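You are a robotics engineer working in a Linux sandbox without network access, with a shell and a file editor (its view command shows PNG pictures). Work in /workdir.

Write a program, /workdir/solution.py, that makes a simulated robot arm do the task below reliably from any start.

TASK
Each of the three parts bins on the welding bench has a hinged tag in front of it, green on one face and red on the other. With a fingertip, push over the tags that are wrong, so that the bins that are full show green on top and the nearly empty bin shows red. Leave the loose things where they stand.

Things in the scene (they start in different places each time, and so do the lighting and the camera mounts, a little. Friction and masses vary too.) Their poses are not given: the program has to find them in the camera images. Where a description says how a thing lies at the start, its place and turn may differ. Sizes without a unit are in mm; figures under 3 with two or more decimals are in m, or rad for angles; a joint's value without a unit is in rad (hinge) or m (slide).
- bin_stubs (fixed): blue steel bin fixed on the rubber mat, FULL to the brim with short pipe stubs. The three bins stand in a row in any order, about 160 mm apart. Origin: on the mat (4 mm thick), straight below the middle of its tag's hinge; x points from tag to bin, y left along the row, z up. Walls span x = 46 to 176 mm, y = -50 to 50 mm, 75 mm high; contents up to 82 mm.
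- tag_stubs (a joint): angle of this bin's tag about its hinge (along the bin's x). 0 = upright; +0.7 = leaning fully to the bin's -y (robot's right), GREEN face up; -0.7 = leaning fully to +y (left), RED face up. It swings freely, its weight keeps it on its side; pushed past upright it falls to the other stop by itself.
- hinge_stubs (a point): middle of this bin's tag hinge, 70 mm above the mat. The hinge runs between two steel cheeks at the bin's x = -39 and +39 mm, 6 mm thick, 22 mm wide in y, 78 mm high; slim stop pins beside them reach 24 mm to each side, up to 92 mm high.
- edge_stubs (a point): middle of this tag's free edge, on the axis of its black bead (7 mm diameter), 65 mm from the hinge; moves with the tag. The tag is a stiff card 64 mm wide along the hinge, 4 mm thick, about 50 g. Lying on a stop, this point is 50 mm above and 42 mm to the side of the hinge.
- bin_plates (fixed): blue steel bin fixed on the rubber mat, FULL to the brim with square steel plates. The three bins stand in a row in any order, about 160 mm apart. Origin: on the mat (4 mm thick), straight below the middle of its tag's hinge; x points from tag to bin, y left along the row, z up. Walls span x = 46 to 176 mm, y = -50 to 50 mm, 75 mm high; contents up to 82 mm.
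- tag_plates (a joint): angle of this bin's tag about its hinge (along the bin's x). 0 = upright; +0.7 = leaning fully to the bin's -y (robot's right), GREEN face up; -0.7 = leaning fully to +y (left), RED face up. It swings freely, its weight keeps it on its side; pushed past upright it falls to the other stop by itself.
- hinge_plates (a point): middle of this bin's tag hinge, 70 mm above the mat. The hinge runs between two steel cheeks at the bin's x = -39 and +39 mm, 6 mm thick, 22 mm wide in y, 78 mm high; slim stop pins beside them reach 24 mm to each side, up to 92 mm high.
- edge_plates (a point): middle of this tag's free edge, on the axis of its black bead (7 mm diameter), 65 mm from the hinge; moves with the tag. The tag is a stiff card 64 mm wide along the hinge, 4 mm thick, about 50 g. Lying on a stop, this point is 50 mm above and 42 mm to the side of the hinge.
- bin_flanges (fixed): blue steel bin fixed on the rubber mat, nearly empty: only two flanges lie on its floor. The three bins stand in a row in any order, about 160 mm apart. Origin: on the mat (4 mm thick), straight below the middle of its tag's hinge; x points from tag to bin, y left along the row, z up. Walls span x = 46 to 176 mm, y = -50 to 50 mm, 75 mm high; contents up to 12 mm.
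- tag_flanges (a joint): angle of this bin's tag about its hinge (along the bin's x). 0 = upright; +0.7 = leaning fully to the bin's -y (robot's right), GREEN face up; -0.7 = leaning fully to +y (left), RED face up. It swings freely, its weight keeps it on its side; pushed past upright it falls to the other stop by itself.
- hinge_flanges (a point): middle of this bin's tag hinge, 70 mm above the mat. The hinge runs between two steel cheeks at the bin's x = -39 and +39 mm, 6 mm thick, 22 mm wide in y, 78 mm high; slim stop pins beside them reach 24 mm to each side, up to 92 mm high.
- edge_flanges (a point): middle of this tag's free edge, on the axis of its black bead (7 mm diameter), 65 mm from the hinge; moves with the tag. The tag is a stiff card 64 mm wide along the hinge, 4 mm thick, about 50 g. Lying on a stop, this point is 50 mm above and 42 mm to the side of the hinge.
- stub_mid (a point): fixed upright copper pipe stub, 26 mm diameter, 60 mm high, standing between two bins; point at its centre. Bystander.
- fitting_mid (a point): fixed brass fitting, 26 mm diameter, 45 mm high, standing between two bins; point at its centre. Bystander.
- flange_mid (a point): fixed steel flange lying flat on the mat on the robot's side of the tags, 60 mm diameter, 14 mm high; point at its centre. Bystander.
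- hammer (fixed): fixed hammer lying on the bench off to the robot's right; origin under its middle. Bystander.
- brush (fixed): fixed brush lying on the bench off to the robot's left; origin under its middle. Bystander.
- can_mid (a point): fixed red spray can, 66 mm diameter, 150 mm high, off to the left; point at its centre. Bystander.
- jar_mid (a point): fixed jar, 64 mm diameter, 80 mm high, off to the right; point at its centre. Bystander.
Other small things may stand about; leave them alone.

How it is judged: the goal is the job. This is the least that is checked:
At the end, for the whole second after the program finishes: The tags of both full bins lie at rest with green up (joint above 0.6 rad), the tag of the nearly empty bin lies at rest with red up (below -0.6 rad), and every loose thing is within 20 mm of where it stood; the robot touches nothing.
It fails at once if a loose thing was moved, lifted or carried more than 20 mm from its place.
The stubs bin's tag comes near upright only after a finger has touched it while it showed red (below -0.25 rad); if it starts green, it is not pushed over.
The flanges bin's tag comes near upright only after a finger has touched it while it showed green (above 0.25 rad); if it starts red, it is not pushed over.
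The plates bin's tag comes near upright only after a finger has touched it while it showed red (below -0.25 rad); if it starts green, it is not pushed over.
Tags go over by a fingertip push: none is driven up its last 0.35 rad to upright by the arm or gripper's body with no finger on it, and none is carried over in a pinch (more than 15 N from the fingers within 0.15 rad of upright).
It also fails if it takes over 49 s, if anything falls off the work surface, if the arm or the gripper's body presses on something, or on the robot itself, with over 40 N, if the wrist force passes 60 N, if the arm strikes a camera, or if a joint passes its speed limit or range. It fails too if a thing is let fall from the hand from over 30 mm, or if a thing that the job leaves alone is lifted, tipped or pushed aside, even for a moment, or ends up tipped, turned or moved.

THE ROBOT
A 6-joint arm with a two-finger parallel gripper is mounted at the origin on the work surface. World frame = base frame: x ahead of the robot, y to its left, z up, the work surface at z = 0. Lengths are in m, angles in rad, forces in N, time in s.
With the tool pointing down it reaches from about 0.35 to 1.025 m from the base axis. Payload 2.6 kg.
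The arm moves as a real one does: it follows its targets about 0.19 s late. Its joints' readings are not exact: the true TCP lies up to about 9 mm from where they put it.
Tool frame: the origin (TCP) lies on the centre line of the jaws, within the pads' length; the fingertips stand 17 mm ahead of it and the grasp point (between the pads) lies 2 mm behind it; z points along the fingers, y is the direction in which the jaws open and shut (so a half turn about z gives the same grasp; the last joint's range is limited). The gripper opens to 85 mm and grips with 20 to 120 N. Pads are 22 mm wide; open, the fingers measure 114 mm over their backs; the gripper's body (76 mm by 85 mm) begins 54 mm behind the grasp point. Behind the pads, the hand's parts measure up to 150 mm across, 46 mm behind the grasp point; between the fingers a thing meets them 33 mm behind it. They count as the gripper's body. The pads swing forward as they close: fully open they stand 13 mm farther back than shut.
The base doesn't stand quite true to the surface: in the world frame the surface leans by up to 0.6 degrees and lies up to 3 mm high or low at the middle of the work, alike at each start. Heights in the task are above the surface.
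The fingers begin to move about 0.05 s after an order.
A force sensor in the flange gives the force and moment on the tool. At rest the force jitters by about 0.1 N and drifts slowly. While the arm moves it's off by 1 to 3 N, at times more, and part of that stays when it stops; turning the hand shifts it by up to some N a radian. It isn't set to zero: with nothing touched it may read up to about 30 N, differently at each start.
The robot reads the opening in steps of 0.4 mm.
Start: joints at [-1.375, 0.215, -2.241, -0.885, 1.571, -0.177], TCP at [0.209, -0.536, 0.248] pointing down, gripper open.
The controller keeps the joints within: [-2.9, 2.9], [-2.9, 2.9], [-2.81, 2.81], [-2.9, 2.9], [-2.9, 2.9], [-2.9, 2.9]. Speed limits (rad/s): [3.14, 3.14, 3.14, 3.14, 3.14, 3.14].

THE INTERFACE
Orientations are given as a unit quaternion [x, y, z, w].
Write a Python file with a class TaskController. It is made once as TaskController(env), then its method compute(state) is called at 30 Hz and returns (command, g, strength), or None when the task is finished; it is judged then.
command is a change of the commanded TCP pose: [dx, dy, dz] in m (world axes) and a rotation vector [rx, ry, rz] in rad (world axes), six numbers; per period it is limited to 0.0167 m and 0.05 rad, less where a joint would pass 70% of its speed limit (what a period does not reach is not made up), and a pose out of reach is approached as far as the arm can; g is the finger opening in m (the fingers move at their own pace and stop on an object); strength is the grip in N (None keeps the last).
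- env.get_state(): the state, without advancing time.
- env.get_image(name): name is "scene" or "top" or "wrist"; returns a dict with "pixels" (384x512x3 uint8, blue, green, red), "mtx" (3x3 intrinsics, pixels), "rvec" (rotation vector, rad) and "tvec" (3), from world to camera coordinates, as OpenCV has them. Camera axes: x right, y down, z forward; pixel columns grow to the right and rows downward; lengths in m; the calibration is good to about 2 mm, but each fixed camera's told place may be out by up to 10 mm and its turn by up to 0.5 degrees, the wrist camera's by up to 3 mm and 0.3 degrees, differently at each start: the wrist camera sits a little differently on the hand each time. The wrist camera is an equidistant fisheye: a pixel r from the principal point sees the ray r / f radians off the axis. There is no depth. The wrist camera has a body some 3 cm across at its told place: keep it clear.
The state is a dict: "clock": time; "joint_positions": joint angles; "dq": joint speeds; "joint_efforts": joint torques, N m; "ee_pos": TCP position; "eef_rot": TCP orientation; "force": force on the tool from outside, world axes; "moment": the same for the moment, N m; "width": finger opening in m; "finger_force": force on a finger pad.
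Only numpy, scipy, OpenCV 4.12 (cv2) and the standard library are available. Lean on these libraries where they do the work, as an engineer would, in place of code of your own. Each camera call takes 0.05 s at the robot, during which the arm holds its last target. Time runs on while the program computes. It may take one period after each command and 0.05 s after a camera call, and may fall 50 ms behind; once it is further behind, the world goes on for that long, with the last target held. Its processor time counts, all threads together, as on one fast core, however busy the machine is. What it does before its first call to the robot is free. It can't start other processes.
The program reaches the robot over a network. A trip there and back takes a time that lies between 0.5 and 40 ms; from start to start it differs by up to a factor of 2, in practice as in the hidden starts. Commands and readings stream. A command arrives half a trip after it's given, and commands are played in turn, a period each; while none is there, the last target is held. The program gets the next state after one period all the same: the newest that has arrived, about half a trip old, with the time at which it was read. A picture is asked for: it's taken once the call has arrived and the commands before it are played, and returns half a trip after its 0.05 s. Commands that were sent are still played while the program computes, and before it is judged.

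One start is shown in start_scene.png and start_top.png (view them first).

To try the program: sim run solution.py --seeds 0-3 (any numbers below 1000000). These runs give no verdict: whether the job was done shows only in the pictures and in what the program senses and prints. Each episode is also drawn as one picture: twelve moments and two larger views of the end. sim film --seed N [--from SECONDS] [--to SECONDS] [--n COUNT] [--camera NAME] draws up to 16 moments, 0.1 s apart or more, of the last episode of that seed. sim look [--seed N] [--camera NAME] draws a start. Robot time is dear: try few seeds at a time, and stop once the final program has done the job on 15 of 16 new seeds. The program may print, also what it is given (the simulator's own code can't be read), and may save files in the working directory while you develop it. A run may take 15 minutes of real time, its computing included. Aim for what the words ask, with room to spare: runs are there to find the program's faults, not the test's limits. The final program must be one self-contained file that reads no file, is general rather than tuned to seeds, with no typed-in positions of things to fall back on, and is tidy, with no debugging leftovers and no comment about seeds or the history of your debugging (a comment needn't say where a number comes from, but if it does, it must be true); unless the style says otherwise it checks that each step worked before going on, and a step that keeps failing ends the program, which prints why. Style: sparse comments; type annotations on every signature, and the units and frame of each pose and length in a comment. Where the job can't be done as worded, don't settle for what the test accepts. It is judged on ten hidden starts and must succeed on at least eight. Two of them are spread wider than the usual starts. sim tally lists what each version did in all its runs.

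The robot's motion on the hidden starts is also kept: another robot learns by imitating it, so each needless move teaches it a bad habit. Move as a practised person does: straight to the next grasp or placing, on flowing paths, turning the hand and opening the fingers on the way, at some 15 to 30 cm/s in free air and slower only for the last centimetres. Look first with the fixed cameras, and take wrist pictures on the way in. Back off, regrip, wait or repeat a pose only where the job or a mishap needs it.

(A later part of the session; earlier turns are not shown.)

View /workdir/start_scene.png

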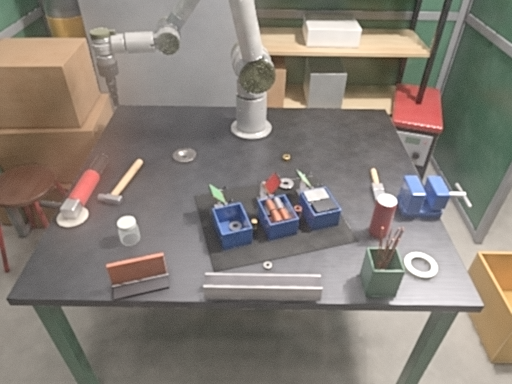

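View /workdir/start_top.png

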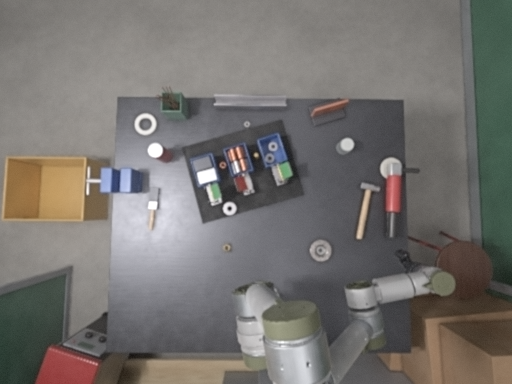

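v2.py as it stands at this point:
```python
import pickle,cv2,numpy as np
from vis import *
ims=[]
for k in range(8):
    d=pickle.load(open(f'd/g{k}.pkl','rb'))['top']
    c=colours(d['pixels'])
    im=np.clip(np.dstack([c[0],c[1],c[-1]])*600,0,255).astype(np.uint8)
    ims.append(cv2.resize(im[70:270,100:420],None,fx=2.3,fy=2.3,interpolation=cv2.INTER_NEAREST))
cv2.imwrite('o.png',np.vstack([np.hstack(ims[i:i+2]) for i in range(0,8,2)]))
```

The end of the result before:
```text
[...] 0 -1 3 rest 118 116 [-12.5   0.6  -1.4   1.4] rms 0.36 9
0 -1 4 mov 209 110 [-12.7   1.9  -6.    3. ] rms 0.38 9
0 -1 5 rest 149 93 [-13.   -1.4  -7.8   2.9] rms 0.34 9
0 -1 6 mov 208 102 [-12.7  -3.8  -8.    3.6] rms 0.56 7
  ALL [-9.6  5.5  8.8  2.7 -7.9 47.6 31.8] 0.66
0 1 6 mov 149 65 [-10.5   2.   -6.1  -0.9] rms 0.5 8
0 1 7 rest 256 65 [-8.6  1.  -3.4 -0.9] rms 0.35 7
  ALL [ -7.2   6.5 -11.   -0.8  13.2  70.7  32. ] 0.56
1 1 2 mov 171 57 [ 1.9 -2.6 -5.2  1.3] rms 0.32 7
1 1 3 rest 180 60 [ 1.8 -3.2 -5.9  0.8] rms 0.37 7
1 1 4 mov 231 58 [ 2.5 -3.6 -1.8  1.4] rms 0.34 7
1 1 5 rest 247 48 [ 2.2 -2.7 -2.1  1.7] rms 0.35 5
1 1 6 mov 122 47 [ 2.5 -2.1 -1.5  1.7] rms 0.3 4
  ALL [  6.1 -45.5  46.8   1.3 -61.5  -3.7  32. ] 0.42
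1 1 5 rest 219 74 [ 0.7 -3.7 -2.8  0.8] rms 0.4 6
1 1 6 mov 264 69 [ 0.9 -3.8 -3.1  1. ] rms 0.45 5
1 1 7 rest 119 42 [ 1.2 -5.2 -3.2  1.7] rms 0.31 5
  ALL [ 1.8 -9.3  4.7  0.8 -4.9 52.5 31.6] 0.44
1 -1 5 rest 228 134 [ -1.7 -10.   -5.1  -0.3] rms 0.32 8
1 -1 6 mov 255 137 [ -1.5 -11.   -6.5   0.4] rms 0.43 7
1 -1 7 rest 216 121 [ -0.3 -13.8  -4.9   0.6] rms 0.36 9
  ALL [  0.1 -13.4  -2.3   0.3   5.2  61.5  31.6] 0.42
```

```bash
cd /workdir; cat > solution.py <<'E'
"""Push over the wrong bin tags with the shut fingertips.

The fixed cameras find the row, each tag's colour and the nearly empty bin. The hand then
dips in beside each wrong tag, corrects its aim from a wrist picture on the way down, sweeps
the tag past upright and checks the new colour as it moves on.

Lengths are in m, angles in rad, times in s. Frames:
  world: the robot's base frame.
  hinge: origin at the middle of a tag's hinge, x towards its bin, y left along the row, z up.
"""
from __future__ import annotations

import itertools
from dataclasses import dataclass
from typing import Any, Iterator, NamedTuple, Optional

import cv2
import numpy as np
from scipy.optimize import least_squares
from scipy.spatial.transform import Rotation

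Command = tuple[np.ndarray, float, float]

# A tag's side is the colour it shows, and the sign of its joint angle.
GREEN, RED = 1, -1

HINGE_HEIGHT = 0.074  # m, world z
LEAN = 0.7  # rad from upright, on a stop
FACE_SPAN = (0.0045, 0.0615)  # m from the hinge, the coloured part of the card
FACE_HALF_WIDTH = 0.0316  # m along the hinge, as it shows in pictures
CARD_HALF_THICKNESS = 0.002  # m
BIN_CENTRE = np.array([0.111, 0.0, 0.005])  # m, hinge frame, middle of the opening
RIM_HALF_SIZE = np.array([0.062, 0.047])  # m, hinge x and y
BIN_SPACING = (0.115, 0.215)  # m, accepted between neighbouring hinges
ROW_YAWS = np.radians(np.arange(-80, 81, 2))  # rad, world, searched

PERIOD = 1 / 30  # s
TIP_AHEAD = 0.017  # m from the TCP to the fingertips
FINGER_GAP = 0.002  # m, shut without the pads pressing on each other
GRIP = 20.0  # N
FINGER_PIXELS = (175, 275, 226)  # px in the wrist picture: left, right and top of the shut fingers
INNER_RADIUS = 0.41  # m from the base axis, kept on long moves
FREE_SPEED, DIP_SPEED, PUSH_SPEED = 0.28, 0.16, 0.10  # m/s
ACCELERATION = 0.7  # m/s^2, along and across the path
TURN_RATE = 1.2  # rad/s
ENTRY = 0.069  # m from the hinge along the row, where the fingers dip in
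HOP_HEIGHT, VIEW_HEIGHT = 0.100, 0.145  # m, fingertips above the hinge
CHECK_DELAY = 15  # periods from the end of a push to the picture that checks it
AIM_PERIODS = 7  # periods over which a correction of aim is blended in
FORCE_LIMIT = 12.0  # N
TRIES = 3


@dataclass(eq=False)
class Tag:
    hinge: np.ndarray  # m, world
    yaw: float  # rad, hinge frame about world z
    side: int
    wanted: int = GREEN
    name: str = ""
    failures: int = 0

    def to_world(self, points: np.ndarray) -> np.ndarray:
        """Points in the hinge frame (m) to the world frame (m)."""
        cos, sin = np.cos(self.yaw), np.sin(self.yaw)
        return self.hinge + points @ np.array([[cos, sin, 0], [-sin, cos, 0], [0, 0, 1]])

    def tcp(self, along: float, height: float) -> np.ndarray:
        """World TCP (m) with the fingertips `along` m past the hinge, in the direction of
        the push, and `height` m above it."""
        return self.to_world(np.array([0.0, -self.wanted * along, height + TIP_AHEAD]))


class Mishap(Exception):
    def __init__(self, tag: Tag, reason: str) -> None:
        super().__init__(f"{tag.name} tag: {reason}")
        self.tag = tag


# ---------------------------------------------------------------- vision

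class View:
    """A calibrated picture, with maps of how green, red and blue each pixel is."""

    def __init__(self, image: dict[str, Any], fisheye: bool) -> None:
        self.fisheye = fisheye
        mtx = np.asarray(image["mtx"], float)
        self.focal, self.centre = mtx[0, 0], mtx[:2, 2]  # px
        self.rotation = cv2.Rodrigues(np.asarray(image["rvec"], float))[0]  # world to camera
        self.eye = -self.rotation.T @ np.ravel(image["tvec"])  # m, world
        b, g, r = cv2.split(cv2.GaussianBlur(image["pixels"], (3, 3), 0.6).astype(np.float32))
        self.brightness = np.maximum(np.maximum(b, g), r) + 20
        # The last term of the red map rejects copper and brass.
        self.chroma = {GREEN: g - np.maximum(r, b), RED: r - np.maximum(g, b) - 2 * np.maximum(g - b, 0)}
        self.blue = np.clip((b - np.maximum(r, g)) / self.brightness, 0, 0.25)

    def project(self, points: np.ndarray) -> np.ndarray:
        """World points (m) to pixels."""
        local = (points - self.eye) @ self.rotation.T
        xy, depth = local[..., :2], local[..., 2:]
        if not self.fisheye:
            return self.centre + self.focal * xy / depth
        radius = np.maximum(np.linalg.norm(xy, axis=-1, keepdims=True), 1e-9)
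        return self.centre + self.focal * xy * np.arctan2(radius, depth) / radius

    def rays(self, pixels: np.ndarray) -> np.ndarray:
        """Pixels (n x 2) to unit directions in the world frame."""
        xy = (pixels - self.centre) / self.focal
        radius = np.maximum(np.linalg.norm(xy, axis=1, keepdims=True), 1e-9)
        angle = radius if self.fisheye else np.arctan(radius)
        return np.hstack([xy * np.sin(angle) / radius, np.cos(angle)]) @ self.rotation

    def mean_blue(self, points: np.ndarray) -> np.ndarray:
        """Mean blueness over each of m sets of n world points (m x n x 3, in m)."""
        return cv2.remap(self.blue, self.project(points).astype(np.float32), None, cv2.INTER_LINEAR).mean(axis=1)

    def coloured(self, side: int) -> np.ndarray:
        return self.chroma[side] > 0.12 * self.brightness


def face_corners(side: int) -> np.ndarray:
    """Corners (m, hinge frame) of the upper face of a tag that lies on its stop."""
    outward = np.array([0, -side * np.sin(LEAN), np.cos(LEAN)])
    normal = np.array([0, side * np.cos(LEAN), np.sin(LEAN)])
    near, far = FACE_SPAN
    return np.array([np.array([end * FACE_HALF_WIDTH, 0, 0]) + reach * outward + CARD_HALF_THICKNESS * normal
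                     for end, reach in ((-1, near), (1, near), (1, far), (-1, far))])


def bin_points(half_size: np.ndarray, border: bool) -> np.ndarray:
    """A grid over, or round, a rectangle centred on the bin's opening (m, hinge frame)."""
    grid = np.array(list(itertools.product(np.linspace(-1, 1, 9), repeat=2)))
    if border:
        grid = grid[np.abs(grid).max(axis=1) == 1]
    return BIN_CENTRE + np.pad(grid * half_size, ((0, 0), (0, 1)))


RIM = bin_points(RIM_HALF_SIZE, True)
SURROUND = bin_points(RIM_HALF_SIZE + 0.025, True)
OPENING = bin_points(RIM_HALF_SIZE - 0.019, False)


class Candidate(NamedTuple):
    """A patch of tag colour: for each of ROW_YAWS, the tag it would be and how well a bin fits behind it."""
    tags: list[Tag]
    scores: np.ndarray


def find_candidates(top: View) -> Iterator[Candidate]:
    for side in (GREEN, RED):
        middle = face_corners(side).mean(axis=0)  # m, hinge frame
        offsets = Rotation.from_euler("z", ROW_YAWS[:, None]).apply(middle)  # m, world axes
        count, labels, stats, _ = cv2.connectedComponentsWithStats(top.coloured(side).astype(np.uint8))
        for label in range(1, count):
            left, upper, width, height, area = stats[label]
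            if not 30 < area < 500:
                continue
            rows, columns = np.nonzero(labels[upper:upper + height, left:left + width] == label)
            pixels = np.column_stack([columns + left, rows + upper])
            chroma = top.chroma[side][pixels[:, 1], pixels[:, 0]]
            weights = np.clip(chroma / chroma.max() - 0.4, 0, 0.3)
            ray = top.rays(np.average(pixels, axis=0, weights=weights)[None])[0]
            centre = top.eye + ray * (HINGE_HEIGHT + middle[2] - top.eye[2]) / ray[2]  # m, world
            tags = [Tag(centre - offset, yaw, side) for offset, yaw in zip(offsets, ROW_YAWS)]
            rim, surround = (top.mean_blue(np.array([tag.to_world(points) for tag in tags]))
                             for points in (RIM, SURROUND))
            if (rim - surround).max() > 0.025:
                yield Candidate(tags, rim - surround)


def find_row(top: View) -> Optional[list[Tag]]:
    """The three tags, from right to left, that best form a row with bins behind them."""
    best, best_score = None, 0.0
    for trio in itertools.combinations(find_candidates(top), 3):
        scores = sum(candidate.scores for candidate in trio)
        index = int(scores.argmax())
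        to_row = Rotation.from_euler("z", -ROW_YAWS[index])
        tags = sorted((candidate.tags[index] for candidate in trio), key=lambda tag: to_row.apply(tag.hinge)[1])
        steps = np.diff(to_row.apply([tag.hinge for tag in tags]), axis=0)  # m, hinge axes
        in_row = all(abs(x) < 0.06 and BIN_SPACING[0] < y < BIN_SPACING[1] for x, y, _ in steps)
        if in_row and scores[index] > best_score:
            best, best_score = tags, scores[index]
    return best


def find_empty_bin(tags: list[Tag], views: list[View]) -> Optional[Tag]:
    """The tag of the one bin that shows its own blue inside, where the others show their contents."""
    openings = np.array([tag.to_world(OPENING) for tag in tags])
    blueness = sum(view.mean_blue(openings) for view in views)
    _, second, first = np.argsort(blueness)
    return tags[first] if blueness[first] > 1.3 * blueness[second] else None


def face_mask(wrist: View, tag: Tag, side: int) -> np.ndarray:
    """The pixels where the tag's face is expected if it lies on `side`."""
    mask = np.zeros(wrist.blue.shape, np.uint8)
    cv2.fillConvexPoly(mask, wrist.project(tag.to_world(face_corners(side))).round().astype(np.int32), 1)
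    return mask > 0


def shows(wrist: View, tag: Tag, side: int) -> bool:
    expected = wrist.coloured(side)[face_mask(wrist, tag, side)]
    return expected.size > 300 and expected.mean() > 0.35


def measure_shift(wrist: View, tag: Tag, side: int) -> Optional[np.ndarray]:
    """How far (m, world) the tag is from its assumed place, from the outline of its `side` face."""
    near = cv2.dilate(face_mask(wrist, tag, side).astype(np.uint8), np.ones((41, 41), np.uint8)) > 0
    seen = near & wrist.coloured(side)
    if seen.sum() < 200:
        return None
    level = 0.5 * np.percentile(wrist.chroma[side][seen], 70)
    labels = cv2.connectedComponents((wrist.chroma[side] > level).astype(np.uint8))[1]
    face = labels == 1 + np.bincount(labels[seen])[1:].argmax()
    outline = max(cv2.findContours(face.astype(np.uint8), cv2.RETR_EXTERNAL, cv2.CHAIN_APPROX_NONE)[0], key=len)[:, 0]
    left, right, upper = FINGER_PIXELS
    at_fingers = (outline[:, 0] > left) & (outline[:, 0] < right) & (outline[:, 1] > upper)
    rays = wrist.rays(outline[~at_fingers])
    if len(rays) < 80:
        return None

    corners = face_corners(side)
    spread = np.array([0.015, 0.015, 0.005, 0.06])  # prior on world x, y, z (m) and yaw (rad)

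    def misfit(change: np.ndarray) -> np.ndarray:
        """Distance (px) of each outline pixel outside the face."""
        sight = Tag(tag.hinge + change[:3], tag.yaw + change[3], side).to_world(corners) - wrist.eye
        normals = np.cross(sight, np.roll(sight, -1, axis=0))
        normals /= -np.linalg.norm(normals, axis=1, keepdims=True) * np.sign(normals @ sight.mean(axis=0))[:, None]
        return (rays @ normals.T).max(axis=1) * wrist.focal + 0.45

    middle = tag.to_world(corners.mean(axis=0))  # m, world
    ray = wrist.rays(np.argwhere(face).mean(axis=0)[None, ::-1])[0]
    guess = np.append(wrist.eye + ray * (middle[2] - wrist.eye[2]) / ray[2] - middle, 0.0)
    # Neighbouring outline pixels err together, so the prior gets extra weight.
    fit = least_squares(lambda scaled: np.append(misfit(scaled * spread), 2.5 * scaled), guess / spread,
                        loss="soft_l1", max_nfev=20)
    change = fit.x * spread
    if np.percentile(np.abs(misfit(change)), 70) > 1.5 or np.linalg.norm(change[:3]) > 0.04:
        return None
    return change[:3]


# ---------------------------------------------------------------- paths

class Waypoint(NamedTuple):
    position: np.ndarray  # m, world TCP
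    rounding: float  # m before and after the corner
    speed: float  # m/s, at most, on the way to it


def release(tag: Tag) -> Waypoint:
    """The follow-through, well past upright."""
    return Waypoint(tag.tcp(0.017, 0.053), 0.016, PUSH_SPEED)


def sweep(tag: Tag) -> list[Waypoint]:
    """Under the bead and up along its arc, so that it hardly slides on the finger."""
    return [Waypoint(tag.tcp(-ENTRY, 0.026), 0.018, DIP_SPEED),
            Waypoint(tag.tcp(-0.035, 0.046), 0.016, PUSH_SPEED),
            Waypoint(tag.tcp(-0.005, 0.050), 0.0, PUSH_SPEED)]


def shares_gap(pushed: Tag, tag: Tag) -> bool:
    """Whether both tags are pushed from the gap between them, so that the fingers can stay low."""
    return (pushed.wanted != tag.wanted
            and np.linalg.norm(pushed.tcp(-ENTRY, 0) - tag.tcp(-ENTRY, 0)) < ENTRY + 0.02)


def route(start: np.ndarray, pushed: Optional[Tag], tag: Tag) -> list[Waypoint]:
    """From `start` (m, world TCP), at the end of the push on `pushed` or in free air, through the push on `tag`."""
    if pushed is None:
        above = tag.tcp(-ENTRY, VIEW_HEIGHT)
        return bow_round_base(start, above) + [Waypoint(above, 0.075, FREE_SPEED)] + sweep(tag)
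    if shares_gap(pushed, tag):
        return [release(pushed)] + sweep(tag)
    above = tag.tcp(-ENTRY, HOP_HEIGHT)
    lift = pushed.tcp(0.017, HOP_HEIGHT)
    lift += 0.02 * (above - lift) / np.linalg.norm(above - lift)
    return [release(pushed), Waypoint(lift, 0.03, FREE_SPEED), Waypoint(above, 0.038, FREE_SPEED)] + sweep(tag)


def bow_round_base(start: np.ndarray, goal: np.ndarray) -> list[Waypoint]:
    """A via point, if the line from `start` to `goal` (m, world) passes too near the base."""
    line = np.linspace(start, goal, 21)[4:-4]
    radii = np.linalg.norm(line[:, :2], axis=1)
    if radii.min() >= INNER_RADIUS:
        return []
    via = line[radii.argmin()]
    via[:2] *= INNER_RADIUS / radii.min()
    return [Waypoint(via, 0.2, FREE_SPEED)]


def shortest_order(start: np.ndarray, tags: list[Tag]) -> tuple[Tag, ...]:
    """The order of pushes with the least travel from `start` (m, world TCP)."""
    def length(order: tuple[Tag, ...]) -> float:
        points = [start] + [waypoint.position for pushed, tag in zip((None,) + order, order)
                            for waypoint in route(start, pushed, tag)]
        return float(np.linalg.norm(np.diff(points, axis=0), axis=1).sum())

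    return min(itertools.permutations(tags), key=length)


def trajectory(start: np.ndarray, waypoints: list[Waypoint], first_speed: float, last_speed: float) -> np.ndarray:
    """TCP positions (m, world), one per period, from `start` along the rounded waypoints; speeds in m/s."""
    corners = np.array([start] + [waypoint.position for waypoint in waypoints])
    sides = np.diff(corners, axis=0)
    lengths = np.maximum(np.linalg.norm(sides, axis=1), 1e-9)
    rounding = np.array([0.0] + [waypoint.rounding for waypoint in waypoints[:-1]] + [0.0])
    share = np.minimum(1, 0.98 * lengths / np.maximum(rounding[:-1] + rounding[1:], 1e-9))
    directions = sides / lengths[:, None]
    leave = corners[:-1] + directions * (rounding[:-1] * share)[:, None]
    arrive = corners[1:] - directions * (rounding[1:] * share)[:, None]

    u = np.linspace(0, 1, 41)[1:, None]
    pieces, limits = [start[None]], [[first_speed]]
    for i, waypoint in enumerate(waypoints):
        pieces.append(leave[i] + u * (arrive[i] - leave[i]))
        limits.append(np.full(len(u), waypoint.speed))
        if i + 1 < len(waypoints):
            pieces.append((1 - u) ** 2 * arrive[i] + 2 * u * (1 - u) * waypoint.position + u ** 2 * leave[i + 1])
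            limits.append(np.linspace(waypoint.speed, waypoints[i + 1].speed, len(u)))
    points, speeds = np.vstack(pieces), np.concatenate(limits)

    steps = np.diff(points, axis=0)
    step_lengths = np.maximum(np.linalg.norm(steps, axis=1), 1e-9)
    bends = np.linalg.norm(np.diff(steps / step_lengths[:, None], axis=0), axis=1)
    curvature = 2 * bends / (step_lengths[:-1] + step_lengths[1:])
    speeds[1:-1] = np.minimum(speeds[1:-1], np.sqrt(ACCELERATION / np.maximum(curvature, 1e-6)))
    speeds[-1] = last_speed
    gain = 2 * ACCELERATION * np.append(0, np.cumsum(step_lengths))
    squared = np.minimum(np.minimum.accumulate(speeds ** 2 - gain) + gain,
                         np.minimum.accumulate((speeds ** 2 + gain)[::-1])[::-1] - gain)
    speeds = np.sqrt(np.maximum(squared, 1e-8))
    times = np.append(0, np.cumsum(2 * step_lengths / (speeds[:-1] + speeds[1:])))
    ticks = np.linspace(0, times[-1], int(np.ceil(times[-1] / PERIOD)) + 1)[1:]
    return np.column_stack([np.interp(ticks, times, axis) for axis in points.T])


def ease(fraction: np.ndarray) -> np.ndarray:
    return 0.5 - 0.5 * np.cos(np.pi * np.clip(fraction, 0, 1))


# ---------------------------------------------------------------- control

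class TaskController:
    def __init__(self, env: Any) -> None:
        self.env = env
        self.state: dict[str, Any] = {}
        self.tags: list[Tag] = []
        self.position = np.zeros(3)  # m, world, commanded TCP
        self.velocity = np.zeros(3)  # m/s, world, commanded
        self.orientation = Rotation.identity()  # tool to world, commanded
        self.commands = self.run()

    def compute(self, state: dict[str, Any]) -> Optional[Command]:
        self.state = state
        return next(self.commands, None)

    def run(self) -> Iterator[Command]:
        self.position = np.array(self.state["ee_pos"], float)
        self.orientation = Rotation.from_quat(self.state["eef_rot"])
        if not any(self.survey() for _ in range(TRIES)):
            print("Giving up: the fixed cameras do not show three tagged bins with one nearly empty.")
            return
        while True:
            try:
                yield from self.push_wrong_tags()
                print("All tags are right.")
                return
            except Mishap as mishap:
                print(mishap)
                tag = mishap.tag
                tag.failures += 1
                yield from self.look_again(tag)
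                if tag.failures >= TRIES and tag.side != tag.wanted:
                    print(f"Giving up: the {tag.name} tag failed {TRIES} times.")
                    return

    def view(self, camera: str) -> View:
        return View(self.env.get_image(camera), fisheye=camera == "wrist")

    def survey(self) -> bool:
        top = self.view("top")
        tags = find_row(top)
        empty = find_empty_bin(tags, [top, self.view("scene")]) if tags else None
        if empty is None:
            return False
        empty.wanted = RED
        for tag, name in zip(tags, ("right", "middle", "left")):
            tag.name = name
        self.tags = tags
        return True

    def push_wrong_tags(self) -> Iterator[Command]:
        pushed = None
        for tag in shortest_order(self.position, [tag for tag in self.tags if tag.side != tag.wanted]):
            yield from self.push(pushed, tag)
            pushed = tag
        if pushed is not None:
            clear = Waypoint(pushed.tcp(0.017, HOP_HEIGHT + 0.01), 0.0, FREE_SPEED)
            for position in trajectory(self.position, [release(pushed), clear], PUSH_SPEED, 0.0):
                yield self.step(position)
            self.check(pushed)

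    def push(self, pushed: Optional[Tag], tag: Tag) -> Iterator[Command]:
        """Go to `tag` and push it over, checking on the way that `pushed`, the one before, has fallen."""
        waypoints = route(self.position, pushed, tag)
        path = trajectory(self.position, waypoints, float(np.linalg.norm(self.velocity)), PUSH_SPEED)
        stays_low = pushed is not None and shares_gap(pushed, tag)
        entry = tag.tcp(-ENTRY, 0.0)  # m, world
        dip = int(np.argmax(np.linalg.norm(path[:, :2] - entry[:2], axis=1) < 0.008))
        turn = self.turn_to(tag)  # rad, world axes
        turn_periods = max(dip, np.linalg.norm(turn) * np.pi / 2 / (TURN_RATE * PERIOD))
        path, dip = self.wait_for_turn(path, dip, int(np.ceil(turn_periods)))
        turns = np.diff(ease(np.arange(len(path) + 1) / max(dip, 1)))[:, None] * turn
        free_force = None  # N, world

        for i in range(len(path)):
            if pushed is not None and i == min(CHECK_DELAY, dip):
                self.check(pushed)
            if i == dip:
                free_force = np.array(self.state["force"])
                if not stays_low:
                    shift = self.aim(self.view("wrist"), tag, tag.side)
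                    if shift is None:
                        raise Mishap(tag, "not seen by the wrist camera")
                    path[i:] += ease(np.arange(1, len(path) - i + 1) / AIM_PERIODS)[:, None] * shift
            if free_force is not None and np.linalg.norm(self.state["force"] - free_force) > FORCE_LIMIT:
                self.velocity = np.zeros(3)
                raise Mishap(tag, "the fingers met something firm")
            yield self.step(path[i], turns[i])
        tag.side = tag.wanted

    @staticmethod
    def wait_for_turn(path: np.ndarray, dip: int, periods: int) -> tuple[np.ndarray, int]:
        """Stretch the part of `path` (m, world) before index `dip` to `periods` periods."""
        ticks = np.linspace(-1, dip - 1, periods + 1)[1:]
        approach = np.column_stack([np.interp(ticks, np.arange(len(path)), axis) for axis in path.T])
        return np.vstack([approach, path[dip:]]), periods

    def turn_to(self, tag: Tag) -> np.ndarray:
        """Rotation vector (rad, world axes) that points the tool down, jaws along the row, camera over the bins."""
        return (Rotation.from_euler("xz", [np.pi, tag.yaw]) * self.orientation.inv()).as_rotvec()

    def aim(self, wrist: View, tag: Tag, side: int) -> Optional[np.ndarray]:
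        """Move the whole row's estimate to where the wrist camera sees `tag`; returns the shift (m, world)."""
        shift = measure_shift(wrist, tag, side)
        if shift is not None:
            for other in self.tags:
                other.hinge = other.hinge + shift
        return shift

    def check(self, tag: Tag) -> None:
        if not shows(self.view("wrist"), tag, tag.wanted):
            tag.side = -tag.wanted
            raise Mishap(tag, "not seen to have fallen over")

    def look_again(self, tag: Tag) -> Iterator[Command]:
        """Rise clear, stop above the tag and read its side and place afresh."""
        above = tag.to_world(np.array([-0.02, 0.0, VIEW_HEIGHT + TIP_AHEAD]))
        rise = self.position + 0.05 * self.velocity
        rise[2] = max(above[2], rise[2] + 0.005)
        waypoints = [Waypoint(rise, 0.03, DIP_SPEED), Waypoint(above, 0.0, FREE_SPEED)]
        for position in trajectory(self.position, waypoints, 0.0, 0.0):
            yield self.step(position)
        for _ in range(8):
            yield self.step(self.position)
        wrist = self.view("wrist")
        for side in (tag.wanted, -tag.wanted):
            if self.aim(wrist, tag, side) is not None:
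                tag.side = side
                return

    def step(self, position: np.ndarray, turn: Optional[np.ndarray] = None) -> Command:
        """The command that takes the TCP to `position` (m, world) and turns it by `turn` (rad, world axes)."""
        turn = np.zeros(3) if turn is None else turn
        move = position - self.position
        self.position, self.velocity = position.copy(), move / PERIOD
        self.orientation = Rotation.from_rotvec(turn) * self.orientation
        return np.concatenate([move, turn]), FINGER_GAP, GRIP
E
cat > t1.py <<'E'
import pickle,glob,time,itertools
from solution import *
np.set_printoptions(precision=1,suppress=True,linewidth=150)
for k in range(8):
    g=pickle.load(open(f'd/g{k}.pkl','rb'));t=time.time()
    top=View(g['top'],False);sc=View(g['scene'],False);tags=find_row(top)
    op=np.array([t.to_world(OPENING) for t in tags])
    print(k,round(time.time()-t,3),[(t.side,t.hinge[:2]*1e3) for t in tags],round(np.degrees(tags[0].yaw)),top.mean_blue(op)*100,sc.mean_blue(op)*100)
for f in sorted(glob.glob('d/h*.pkl')):
    d=pickle.load(open(f,'rb'));tags=find_row(View(d['top'],False))
    for tg in tags:
        for i,(lab,st,im) in enumerate(d['pics']):
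            t=time.time();v=View(im,True);s=measure_shift(v,tg,tg.side);t=time.time()-t
            w=measure_shift(v,tg,-tg.side)
            if s is not None or w is not None:print(tg.side,i,None if s is None else s*1e3,'wrong',w,shows(v,tg,tg.side),shows(v,tg,-tg.side),round(t*1e3))
        print()
E
python3 t1.py
cat > t2.py <<'E'
# offline path check with a lag model
import itertools,cv2
from solution import *
import solution
class C(TaskController):
    def survey(s): s.tags=s.T; return True
    def view(s,c): s.hold+=2; s.marks.append(len(s.tr)); return None
    def aim(s,w,t,sd): return np.zeros(3)
    def check(s,t): s.view('')
ims=[]
for sides,wants in [((1,-1,1),(-1,1,1)),((-1,1,1),(1,-1,1)),((1,1,-1),(-1,1,1)),((-1,1,1),(1,1,-1)),((1,1,1),(1,1,-1)),((-1,-1,1),(1,1,-1)),((1,-1,-1),(-1,1,1)),((-1,1,-1),(1,-1,1))]:
    c=C(None);c.hold=0;c.marks=[];c.T=[Tag(np.array([.45,-.15+.15*i,.074]),0.,sides[i],wants[i]) for i in range(3)]
    st=dict(ee_pos=np.array([.209,-.536,.248]),eef_rot=[0.8259,-0.5638,0,0],force=np.zeros(3));p=st['ee_pos'].copy();c.tr=[];mx=0;mr=0
    while (r:=c.compute(st)) is not None:
        c.tr+=[p.copy()]*c.hold;c.hold=0;p+=r[0][:3];c.tr.append(p.copy());mx=max(mx,np.linalg.norm(r[0][:3]));mr=max(mr,np.linalg.norm(r[0][3:]))
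    tr=np.array(c.tr+[p]*8);a=tr.copy()
    for i in range(1,len(a)):a[i]=a[i-1]+(tr[max(i-3,0)]-a[i-1])*.32
    print(len(tr)/30,mx*30,mr*30,np.hypot(tr[:,0],tr[:,1]).min())
    im=np.full((330,1400,3),255,np.uint8);P=lambda y,z:(int(800+y*2200),int(320-(z-.07)*2200*.85))
    for t,s in zip(c.T,sides):
        y=t.hinge[1];cv2.line(im,P(y,.074),P(y-s*.042,.124),(0,160,0) if s>0 else (0,0,255),4);cv2.line(im,P(y,.074),P(y,.139),(200,200,200),1)
    for q in tr:cv2.circle(im,P(q[1],q[2]-.017),1,(255,150,0),-1)
    for q in a:cv2.circle(im,P(q[1],q[2]-.017),2,(0,0,0),-1)
    for m in c.marks:cv2.circle(im,P(a[m][1],a[m][2]-.017),6,(255,0,255),1)
    ims.append(im)
cv2.imwrite('o.png',np.vstack(ims))
E
python3 t2.py
```

View /workdir/o.png

```text
0 0.021 [(1, array([ 384.2, -196.7])), (-1, array([473.7, -57.5])), (1, array([559.2,  73.1]))] -34 [ 4.   0.6 15. ] [ 3.1  0.2 24.8]
1 0.023 [(1, array([ 451.3, -205.9])), (1, array([440.5, -53.9])), (-1, array([425.4, 111.6]))] 4 [ 2.8 16.3  0.6] [ 1.  22.6  4. ]
2 0.016 [(-1, array([ 437.7, -242.9])), (1, array([493.2, -98.3])), (1, array([543.8,  56.4]))] -20 [ 0.3  3.5 15.8] [ 3.5  1.6 24.9]
3 0.017 [(1, array([ 459.3, -100.2])), (-1, array([507.4,  64.6])), (1, array([553.6, 214.7]))] -18 [16.7  0.6  3.7] [24.5  0.3  1.5]
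4 0.022 [(1, array([558.9, -66.2])), (-1, array([568.1,  96.1])), (1, array([573.4, 247.1]))] -6 [18.9  1.   4.1] [23.9  1.2  0.7]
5 0.016 [(1, array([ 477.4, -198.4])), (-1, array([492.7, -42.3])), (1, array([501.7, 119.6]))] -2 [ 3.   0.9 13.6] [ 0.   0.1 11.3]
6 0.026 [(1, array([505.7, -56.6])), (1, array([546.3,  95.1])), (-1, array([580.5, 251.4]))] -16 [ 3.3 16.5  1.2] [ 0.1 14.6  0.1]
7 0.018 [(-1, array([ 466.3, -188.1])), (1, array([470.1, -31.1])), (1, array([465.9, 132. ]))] 0 [ 0.4  3.2 14.8] [ 2.7  2.7 22.3]
1 2 [-6.8  5.1 -4.3] wrong None True False 9
1 3 [-6.4  3.7 -2.7] wrong None True False 8
1 4 [-5.7  3.2  0.4] wrong None True False 11
1 5 [-5.   3.8 -1.7] wrong None True False 9

-1 3 [-12.5   8.3 -10. ] wrong None True False 9
-1 4 [-12.2   0.4  -3.4] wrong None True False 9
-1 5 [-12.2  -0.9  -6. ] wrong None True False 11
-1 6 [-11.4  -2.6  -5.3] wrong None True False 11

1 6 [-10.8  -1.4  -3.1] wrong None True False 12
1 7 [-8.6 -0.5 -1.2] wrong None True False 7

1 1 [ 0.9 -4.2 -5.6] wrong None True False 9
1 2 [ 0.8 -6.5 -2.1] wrong None True False 10
1 3 [ 1.1 -6.7 -2.9] wrong None True False 9
1 4 [ 1.6 -6.2  0.5] wrong None True False 10
1 5 [ 1.2 -3.7 -0. ] wrong None True False 9

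1 4 [ -1.4  -0.5 -12.7] wrong None False False 9
1 5 [ 0.9 -6.5 -0.9] wrong None True False 9
1 6 [ 1.1 -5.6 -1. ] wrong None True False 9

-1 5 [ -1.1 -10.4  -2.9] wrong None True False 10
-1 6 [ -1.  -10.4  -4.3] wrong None True False 11
-1 7 [ -0.1 -11.7  -3.2] wrong None True False 11

All tags are right.
6.4 0.2792241669105995 1.1067485204533194 0.4500026642941081
All tags are right.
5.966666666666667 0.2790940981426842 0.8817254863292697 0.43559372158268506
All tags are right.
6.933333333333334 0.2796236877695595 1.1067485204533194 0.4500121300415904
All tags are right.
7.0 0.2799900341681647 0.8817254863292697 0.43559372158268506
All tags are right.
4.9 0.2787720396015216 0.7054823897373752 0.40392118843130215
All tags are right.
8.533333333333333 0.2787720396015216 0.7054823897373752 0.40392118843130215
All tags are right.
8.933333333333334 0.2796236877695595 1.1067485204533194 0.4500026642941081
All tags are right.
8.433333333333334 0.2792233243380224 0.8817254863292697 0.43559372158268506
```

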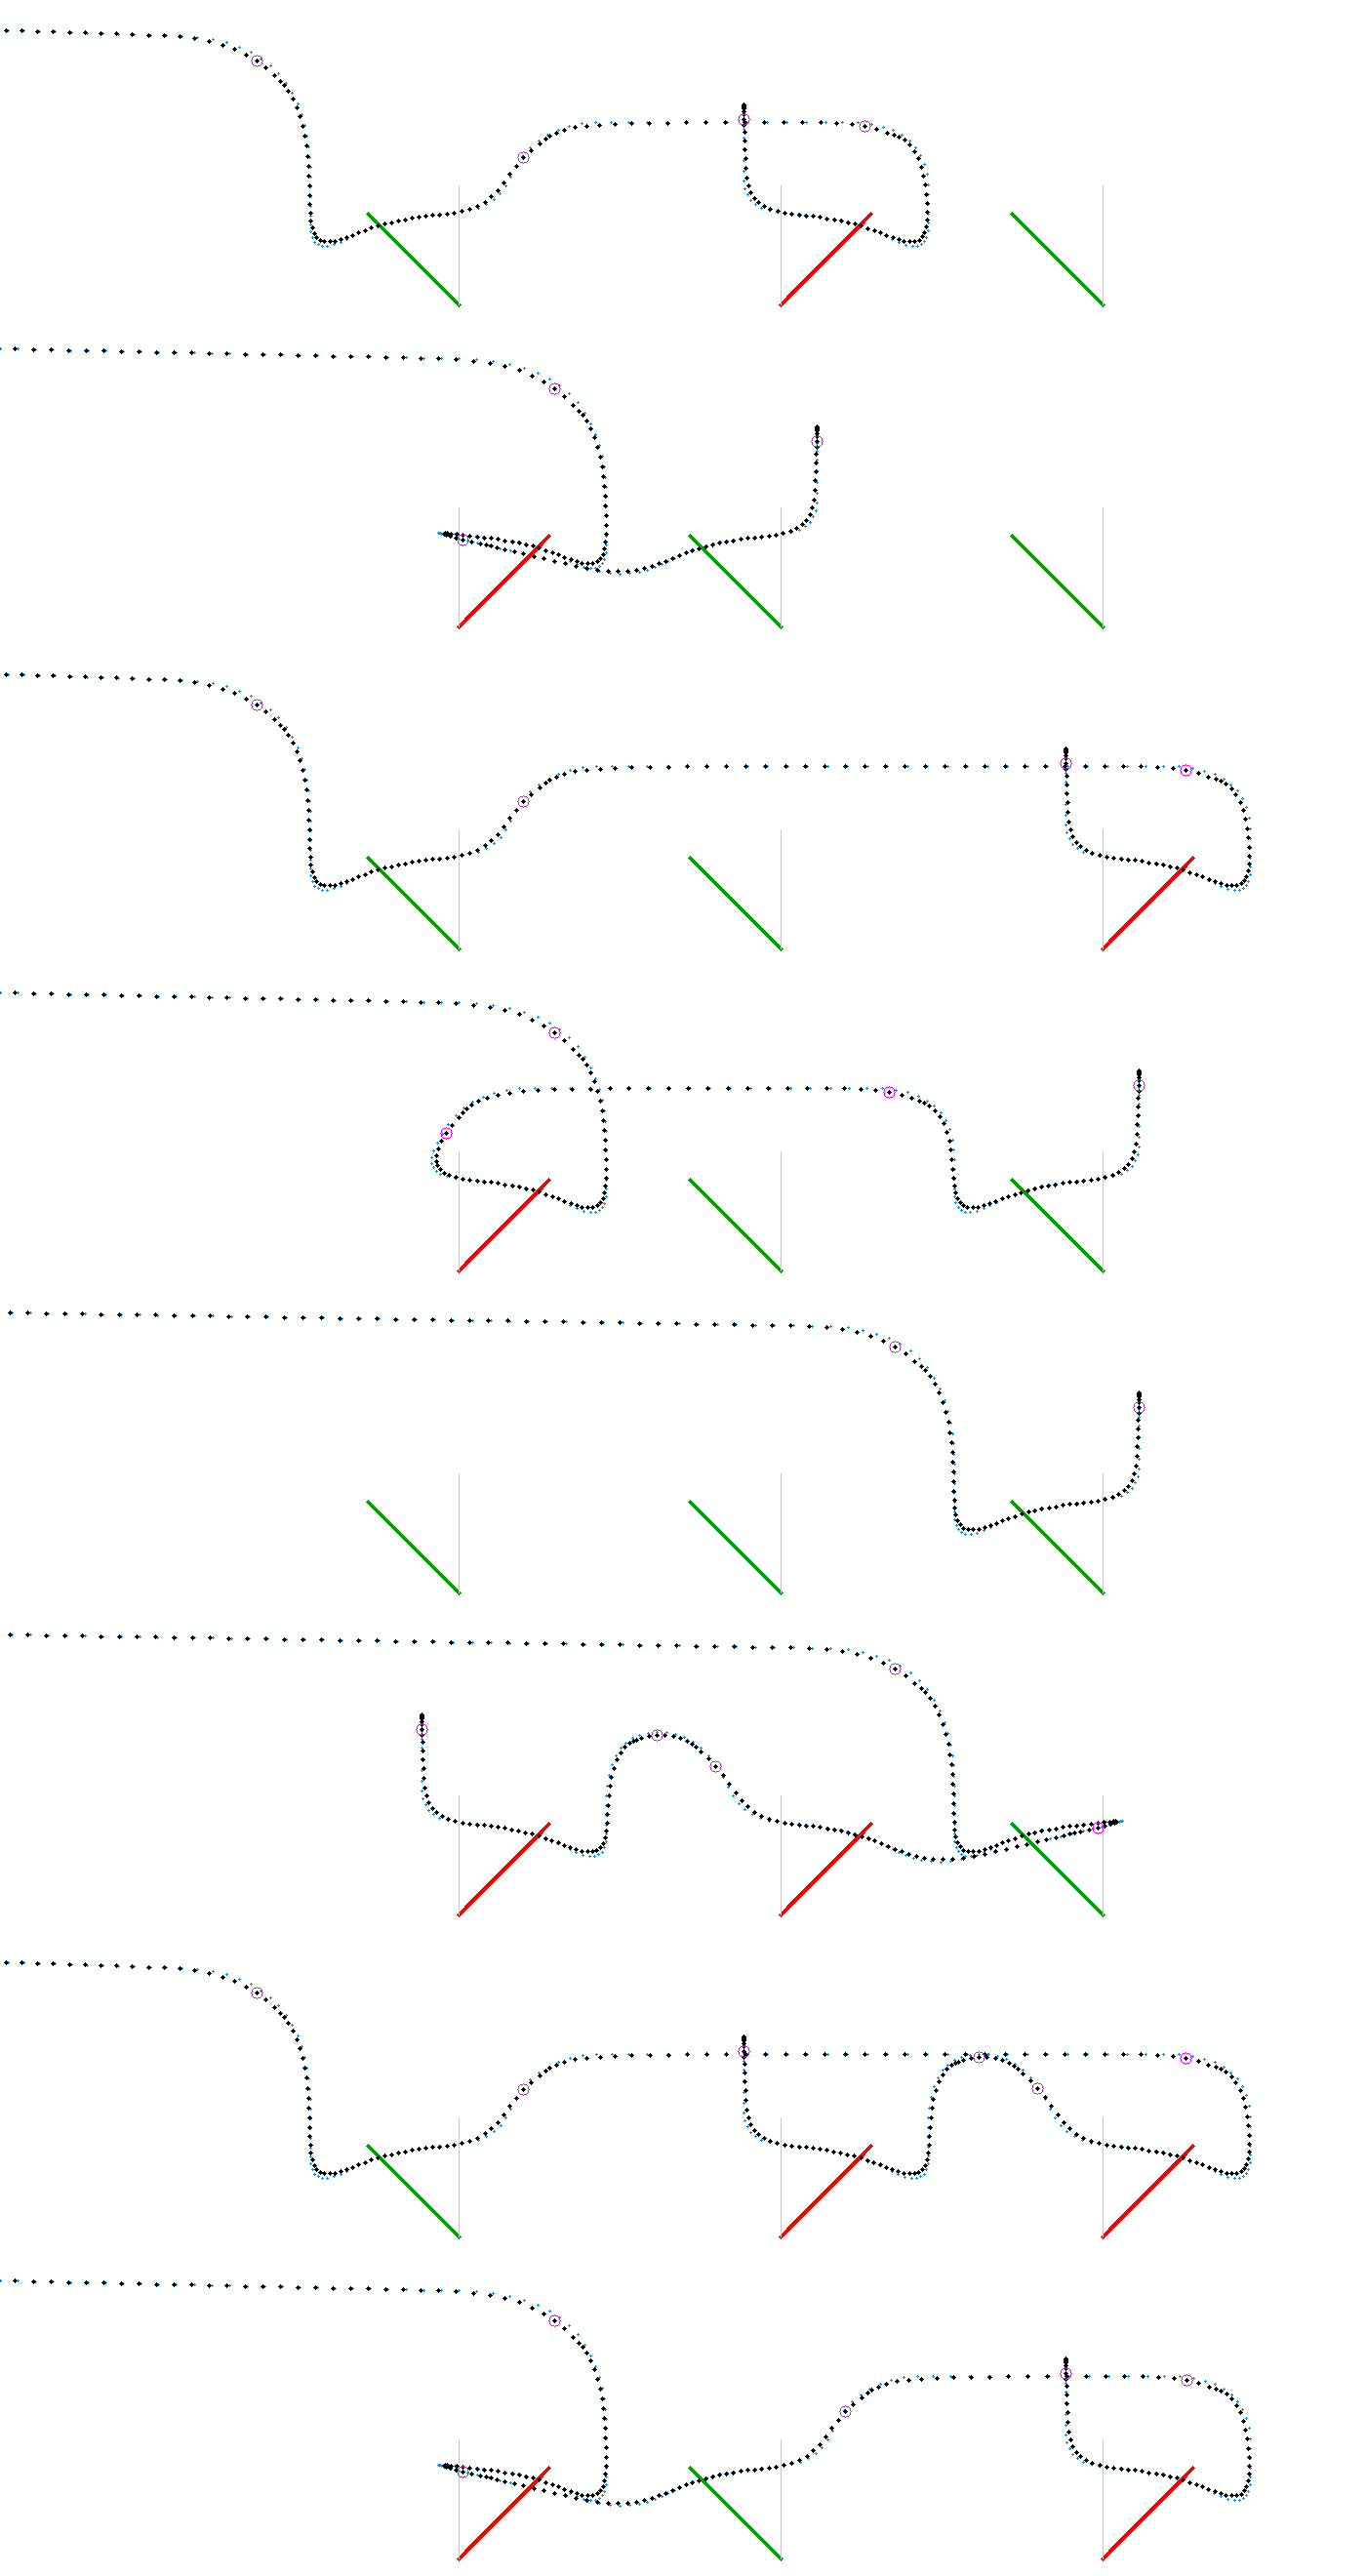

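```bash
cd /workdir; python3 - <<'E'
s=open('solution.py').read()
a=s.index('    @staticmethod\n    def wait_for_turn');b=s.index('    def turn_to')
s=s[:a]+s[b:]
s=s.replace('''        turn_periods = max(dip, np.linalg.norm(turn) * np.pi / 2 / (TURN_RATE * PERIOD))
        path, dip = self.wait_for_turn(path, dip, int(np.ceil(turn_periods)))
        turns = np.diff(ease(np.arange(len(path) + 1) / max(dip, 1)))[:, None] * turn
''','''        turn_periods = max(dip, 1, np.linalg.norm(turn) * np.pi / 2 / (TURN_RATE * PERIOD))
        turns = np.diff(ease(np.arange(len(path) + 1) / turn_periods))[:, None] * turn
''').replace('TURN_RATE = 1.2','TURN_RATE = 1.4').replace('CHECK_DELAY = 15','CHECK_DELAY = 17').replace('axis=1) < 0.008))','axis=1) < 0.005))')
open('solution.py','w').write(s)
E
cat > wrap.txt <<'E'

import pickle
_TC=TaskController
class TaskController(_TC):
    def __init__(s,env): super().__init__(env); s.log=[]; s.pics=[]
    def view(s,c):
        im=s.env.get_image(c); s.pics.append((c,s.state['clock'],im,[(t.hinge.copy(),t.yaw,t.side,t.wanted) for t in s.tags])); return View(im,c=='wrist')
    def aim(s,w,t,side):
        r=super().aim(w,t,side); print('aim',round(s.state['clock'],2),t.name,side,None if r is None else (r*1e3).round(1)); return r
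    def check(s,t):
        w=s.view('wrist'); e=w.coloured(t.wanted)[face_mask(w,t,t.wanted)]; print('check',round(s.state['clock'],2),t.name,e.size,e.mean().round(2))
        if not shows(w,t,t.wanted):
            t.side=-t.wanted; raise Mishap(t,'nofall')
    def compute(s,st):
        r=super().compute(st); s.log.append((st,s.position.copy()))
        if r is None:
            n=int(abs(s.pics[0][2]['tvec'][0])*1e6); print('log',n,[(t.side,t.wanted) for t in s.tags])
            pickle.dump(dict(log=s.log,pics=s.pics),open(f'/workdir/d/r{n}.pkl','wb'))
        return r
E
cat solution.py wrap.txt > dbg.py; sim run dbg.py --seeds 0-3
```

```text
seed 0: ran (11.47 s)
  peaks (forces smoothed over 0.04 s; joint_speed as a share of its limit): {'wrist_N': 24.37, 'joint_speed': 0.28}
  printed:
    aim 1.99 right 1 [-6.7  4.4 -3.3]
    right tag: the fingers met something firm
    aim 4.25 right -1 None
    aim 4.25 right 1 [ 0.2 -0.9  3. ]
    aim 4.88 right 1 [ 0.2 -0.1 -0.8]
    right tag: the fingers met something firm
    aim 7.17 right -1 None
    aim 7.17 right 1 [-0.3  0.1  0.3]
    aim 7.81 right 1 [ 0.2  0.  -1.1]
    right tag: the fingers met something firm
    aim 10.11 right -1 None
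    aim 10.11 right 1 [-0.  -0.   1.3]
    Giving up: the right tag failed 3 times.
    log 3846 [(1, -1), (-1, 1), (1, 1)]
seed 1: ran (16.96 s)
  peaks (forces smoothed over 0.04 s; joint_speed as a share of its limit): {'wrist_N': 22.97, 'joint_speed': 0.27}
  printed:
    aim 2.15 middle 1 [ 0.1 -6.  -3.3]
    middle tag: the fingers met something firm
    aim 4.41 middle -1 None
    aim 4.41 middle 1 [ 0.1 -0.3  2.7]
    aim 5.03 middle 1 [ 0.3 -0.2 -1.9]
    check 6.83 middle 4689 0.94
    aim 7.65 left -1 [-1.1 -4.9 -1.5]
    left tag: the fingers met something firm
    aim 9.82 left 1 None
    aim 9.82 left -1 [-0.8  0.2  0.6]
    aim 10.45 left -1 [ 0.7 -0.2  0.8]
    left tag: the fingers met something firm
    aim 12.71 left 1 None
    aim 12.71 left -1 [-0.5  0.3 -1.2]
    aim 13.33 left -1 [ 0.5 -0.3  0.6]
    left tag: the fingers met something firm
    aim 15.59 left 1 None
    aim 15.59 left -1 [-0.6  0.2  0. ]
    Giving up: the left tag failed 3 times.
    log 4076 [(1, 1), (-1, -1), (-1, 1)]
seed 2: ran (7.59 s)
  peaks (forces smoothed over 0.04 s; joint_speed as a share of its limit): {'wrist_N': 2.44, 'joint_speed': 0.26}
  printed:
    aim 2.65 middle -1 [-16.4  -0.1  -6.6]
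    check 4.44 middle 6353 0.91
    check 6.23 left 4320 0.87
    All tags are right.
    log 36284 [(1, 1), (1, 1), (-1, -1)]
seed 3: ran (10.91 s)
  peaks (forces smoothed over 0.04 s; joint_speed as a share of its limit): {'wrist_N': 27.2, 'joint_speed': 0.26}
  printed:
    aim 2.02 right -1 [-4.2 12.1 -4.8]
    right tag: the fingers met something firm
    aim 4.29 right 1 None
    aim 4.29 right -1 [0.6 0.4 1. ]
    aim 4.92 right -1 [-0.8 -0.4 -2.4]
    check 6.72 right 4586 0.95
    aim 7.75 left 1 [-2.3  0.6 -1.2]
    check 9.55 left 4320 0.87
    All tags are right.
    log 9218 [(1, 1), (1, 1), (-1, -1)]
seed 0 drawn, picture: /workdir/pics/film_14_0.png
seed 1 drawn, picture: /workdir/pics/film_14_1.png
seed 2 drawn, picture: /workdir/pics/film_14_2.png
seed 3 drawn, picture: /workdir/pics/film_14_3.png
4 run
```

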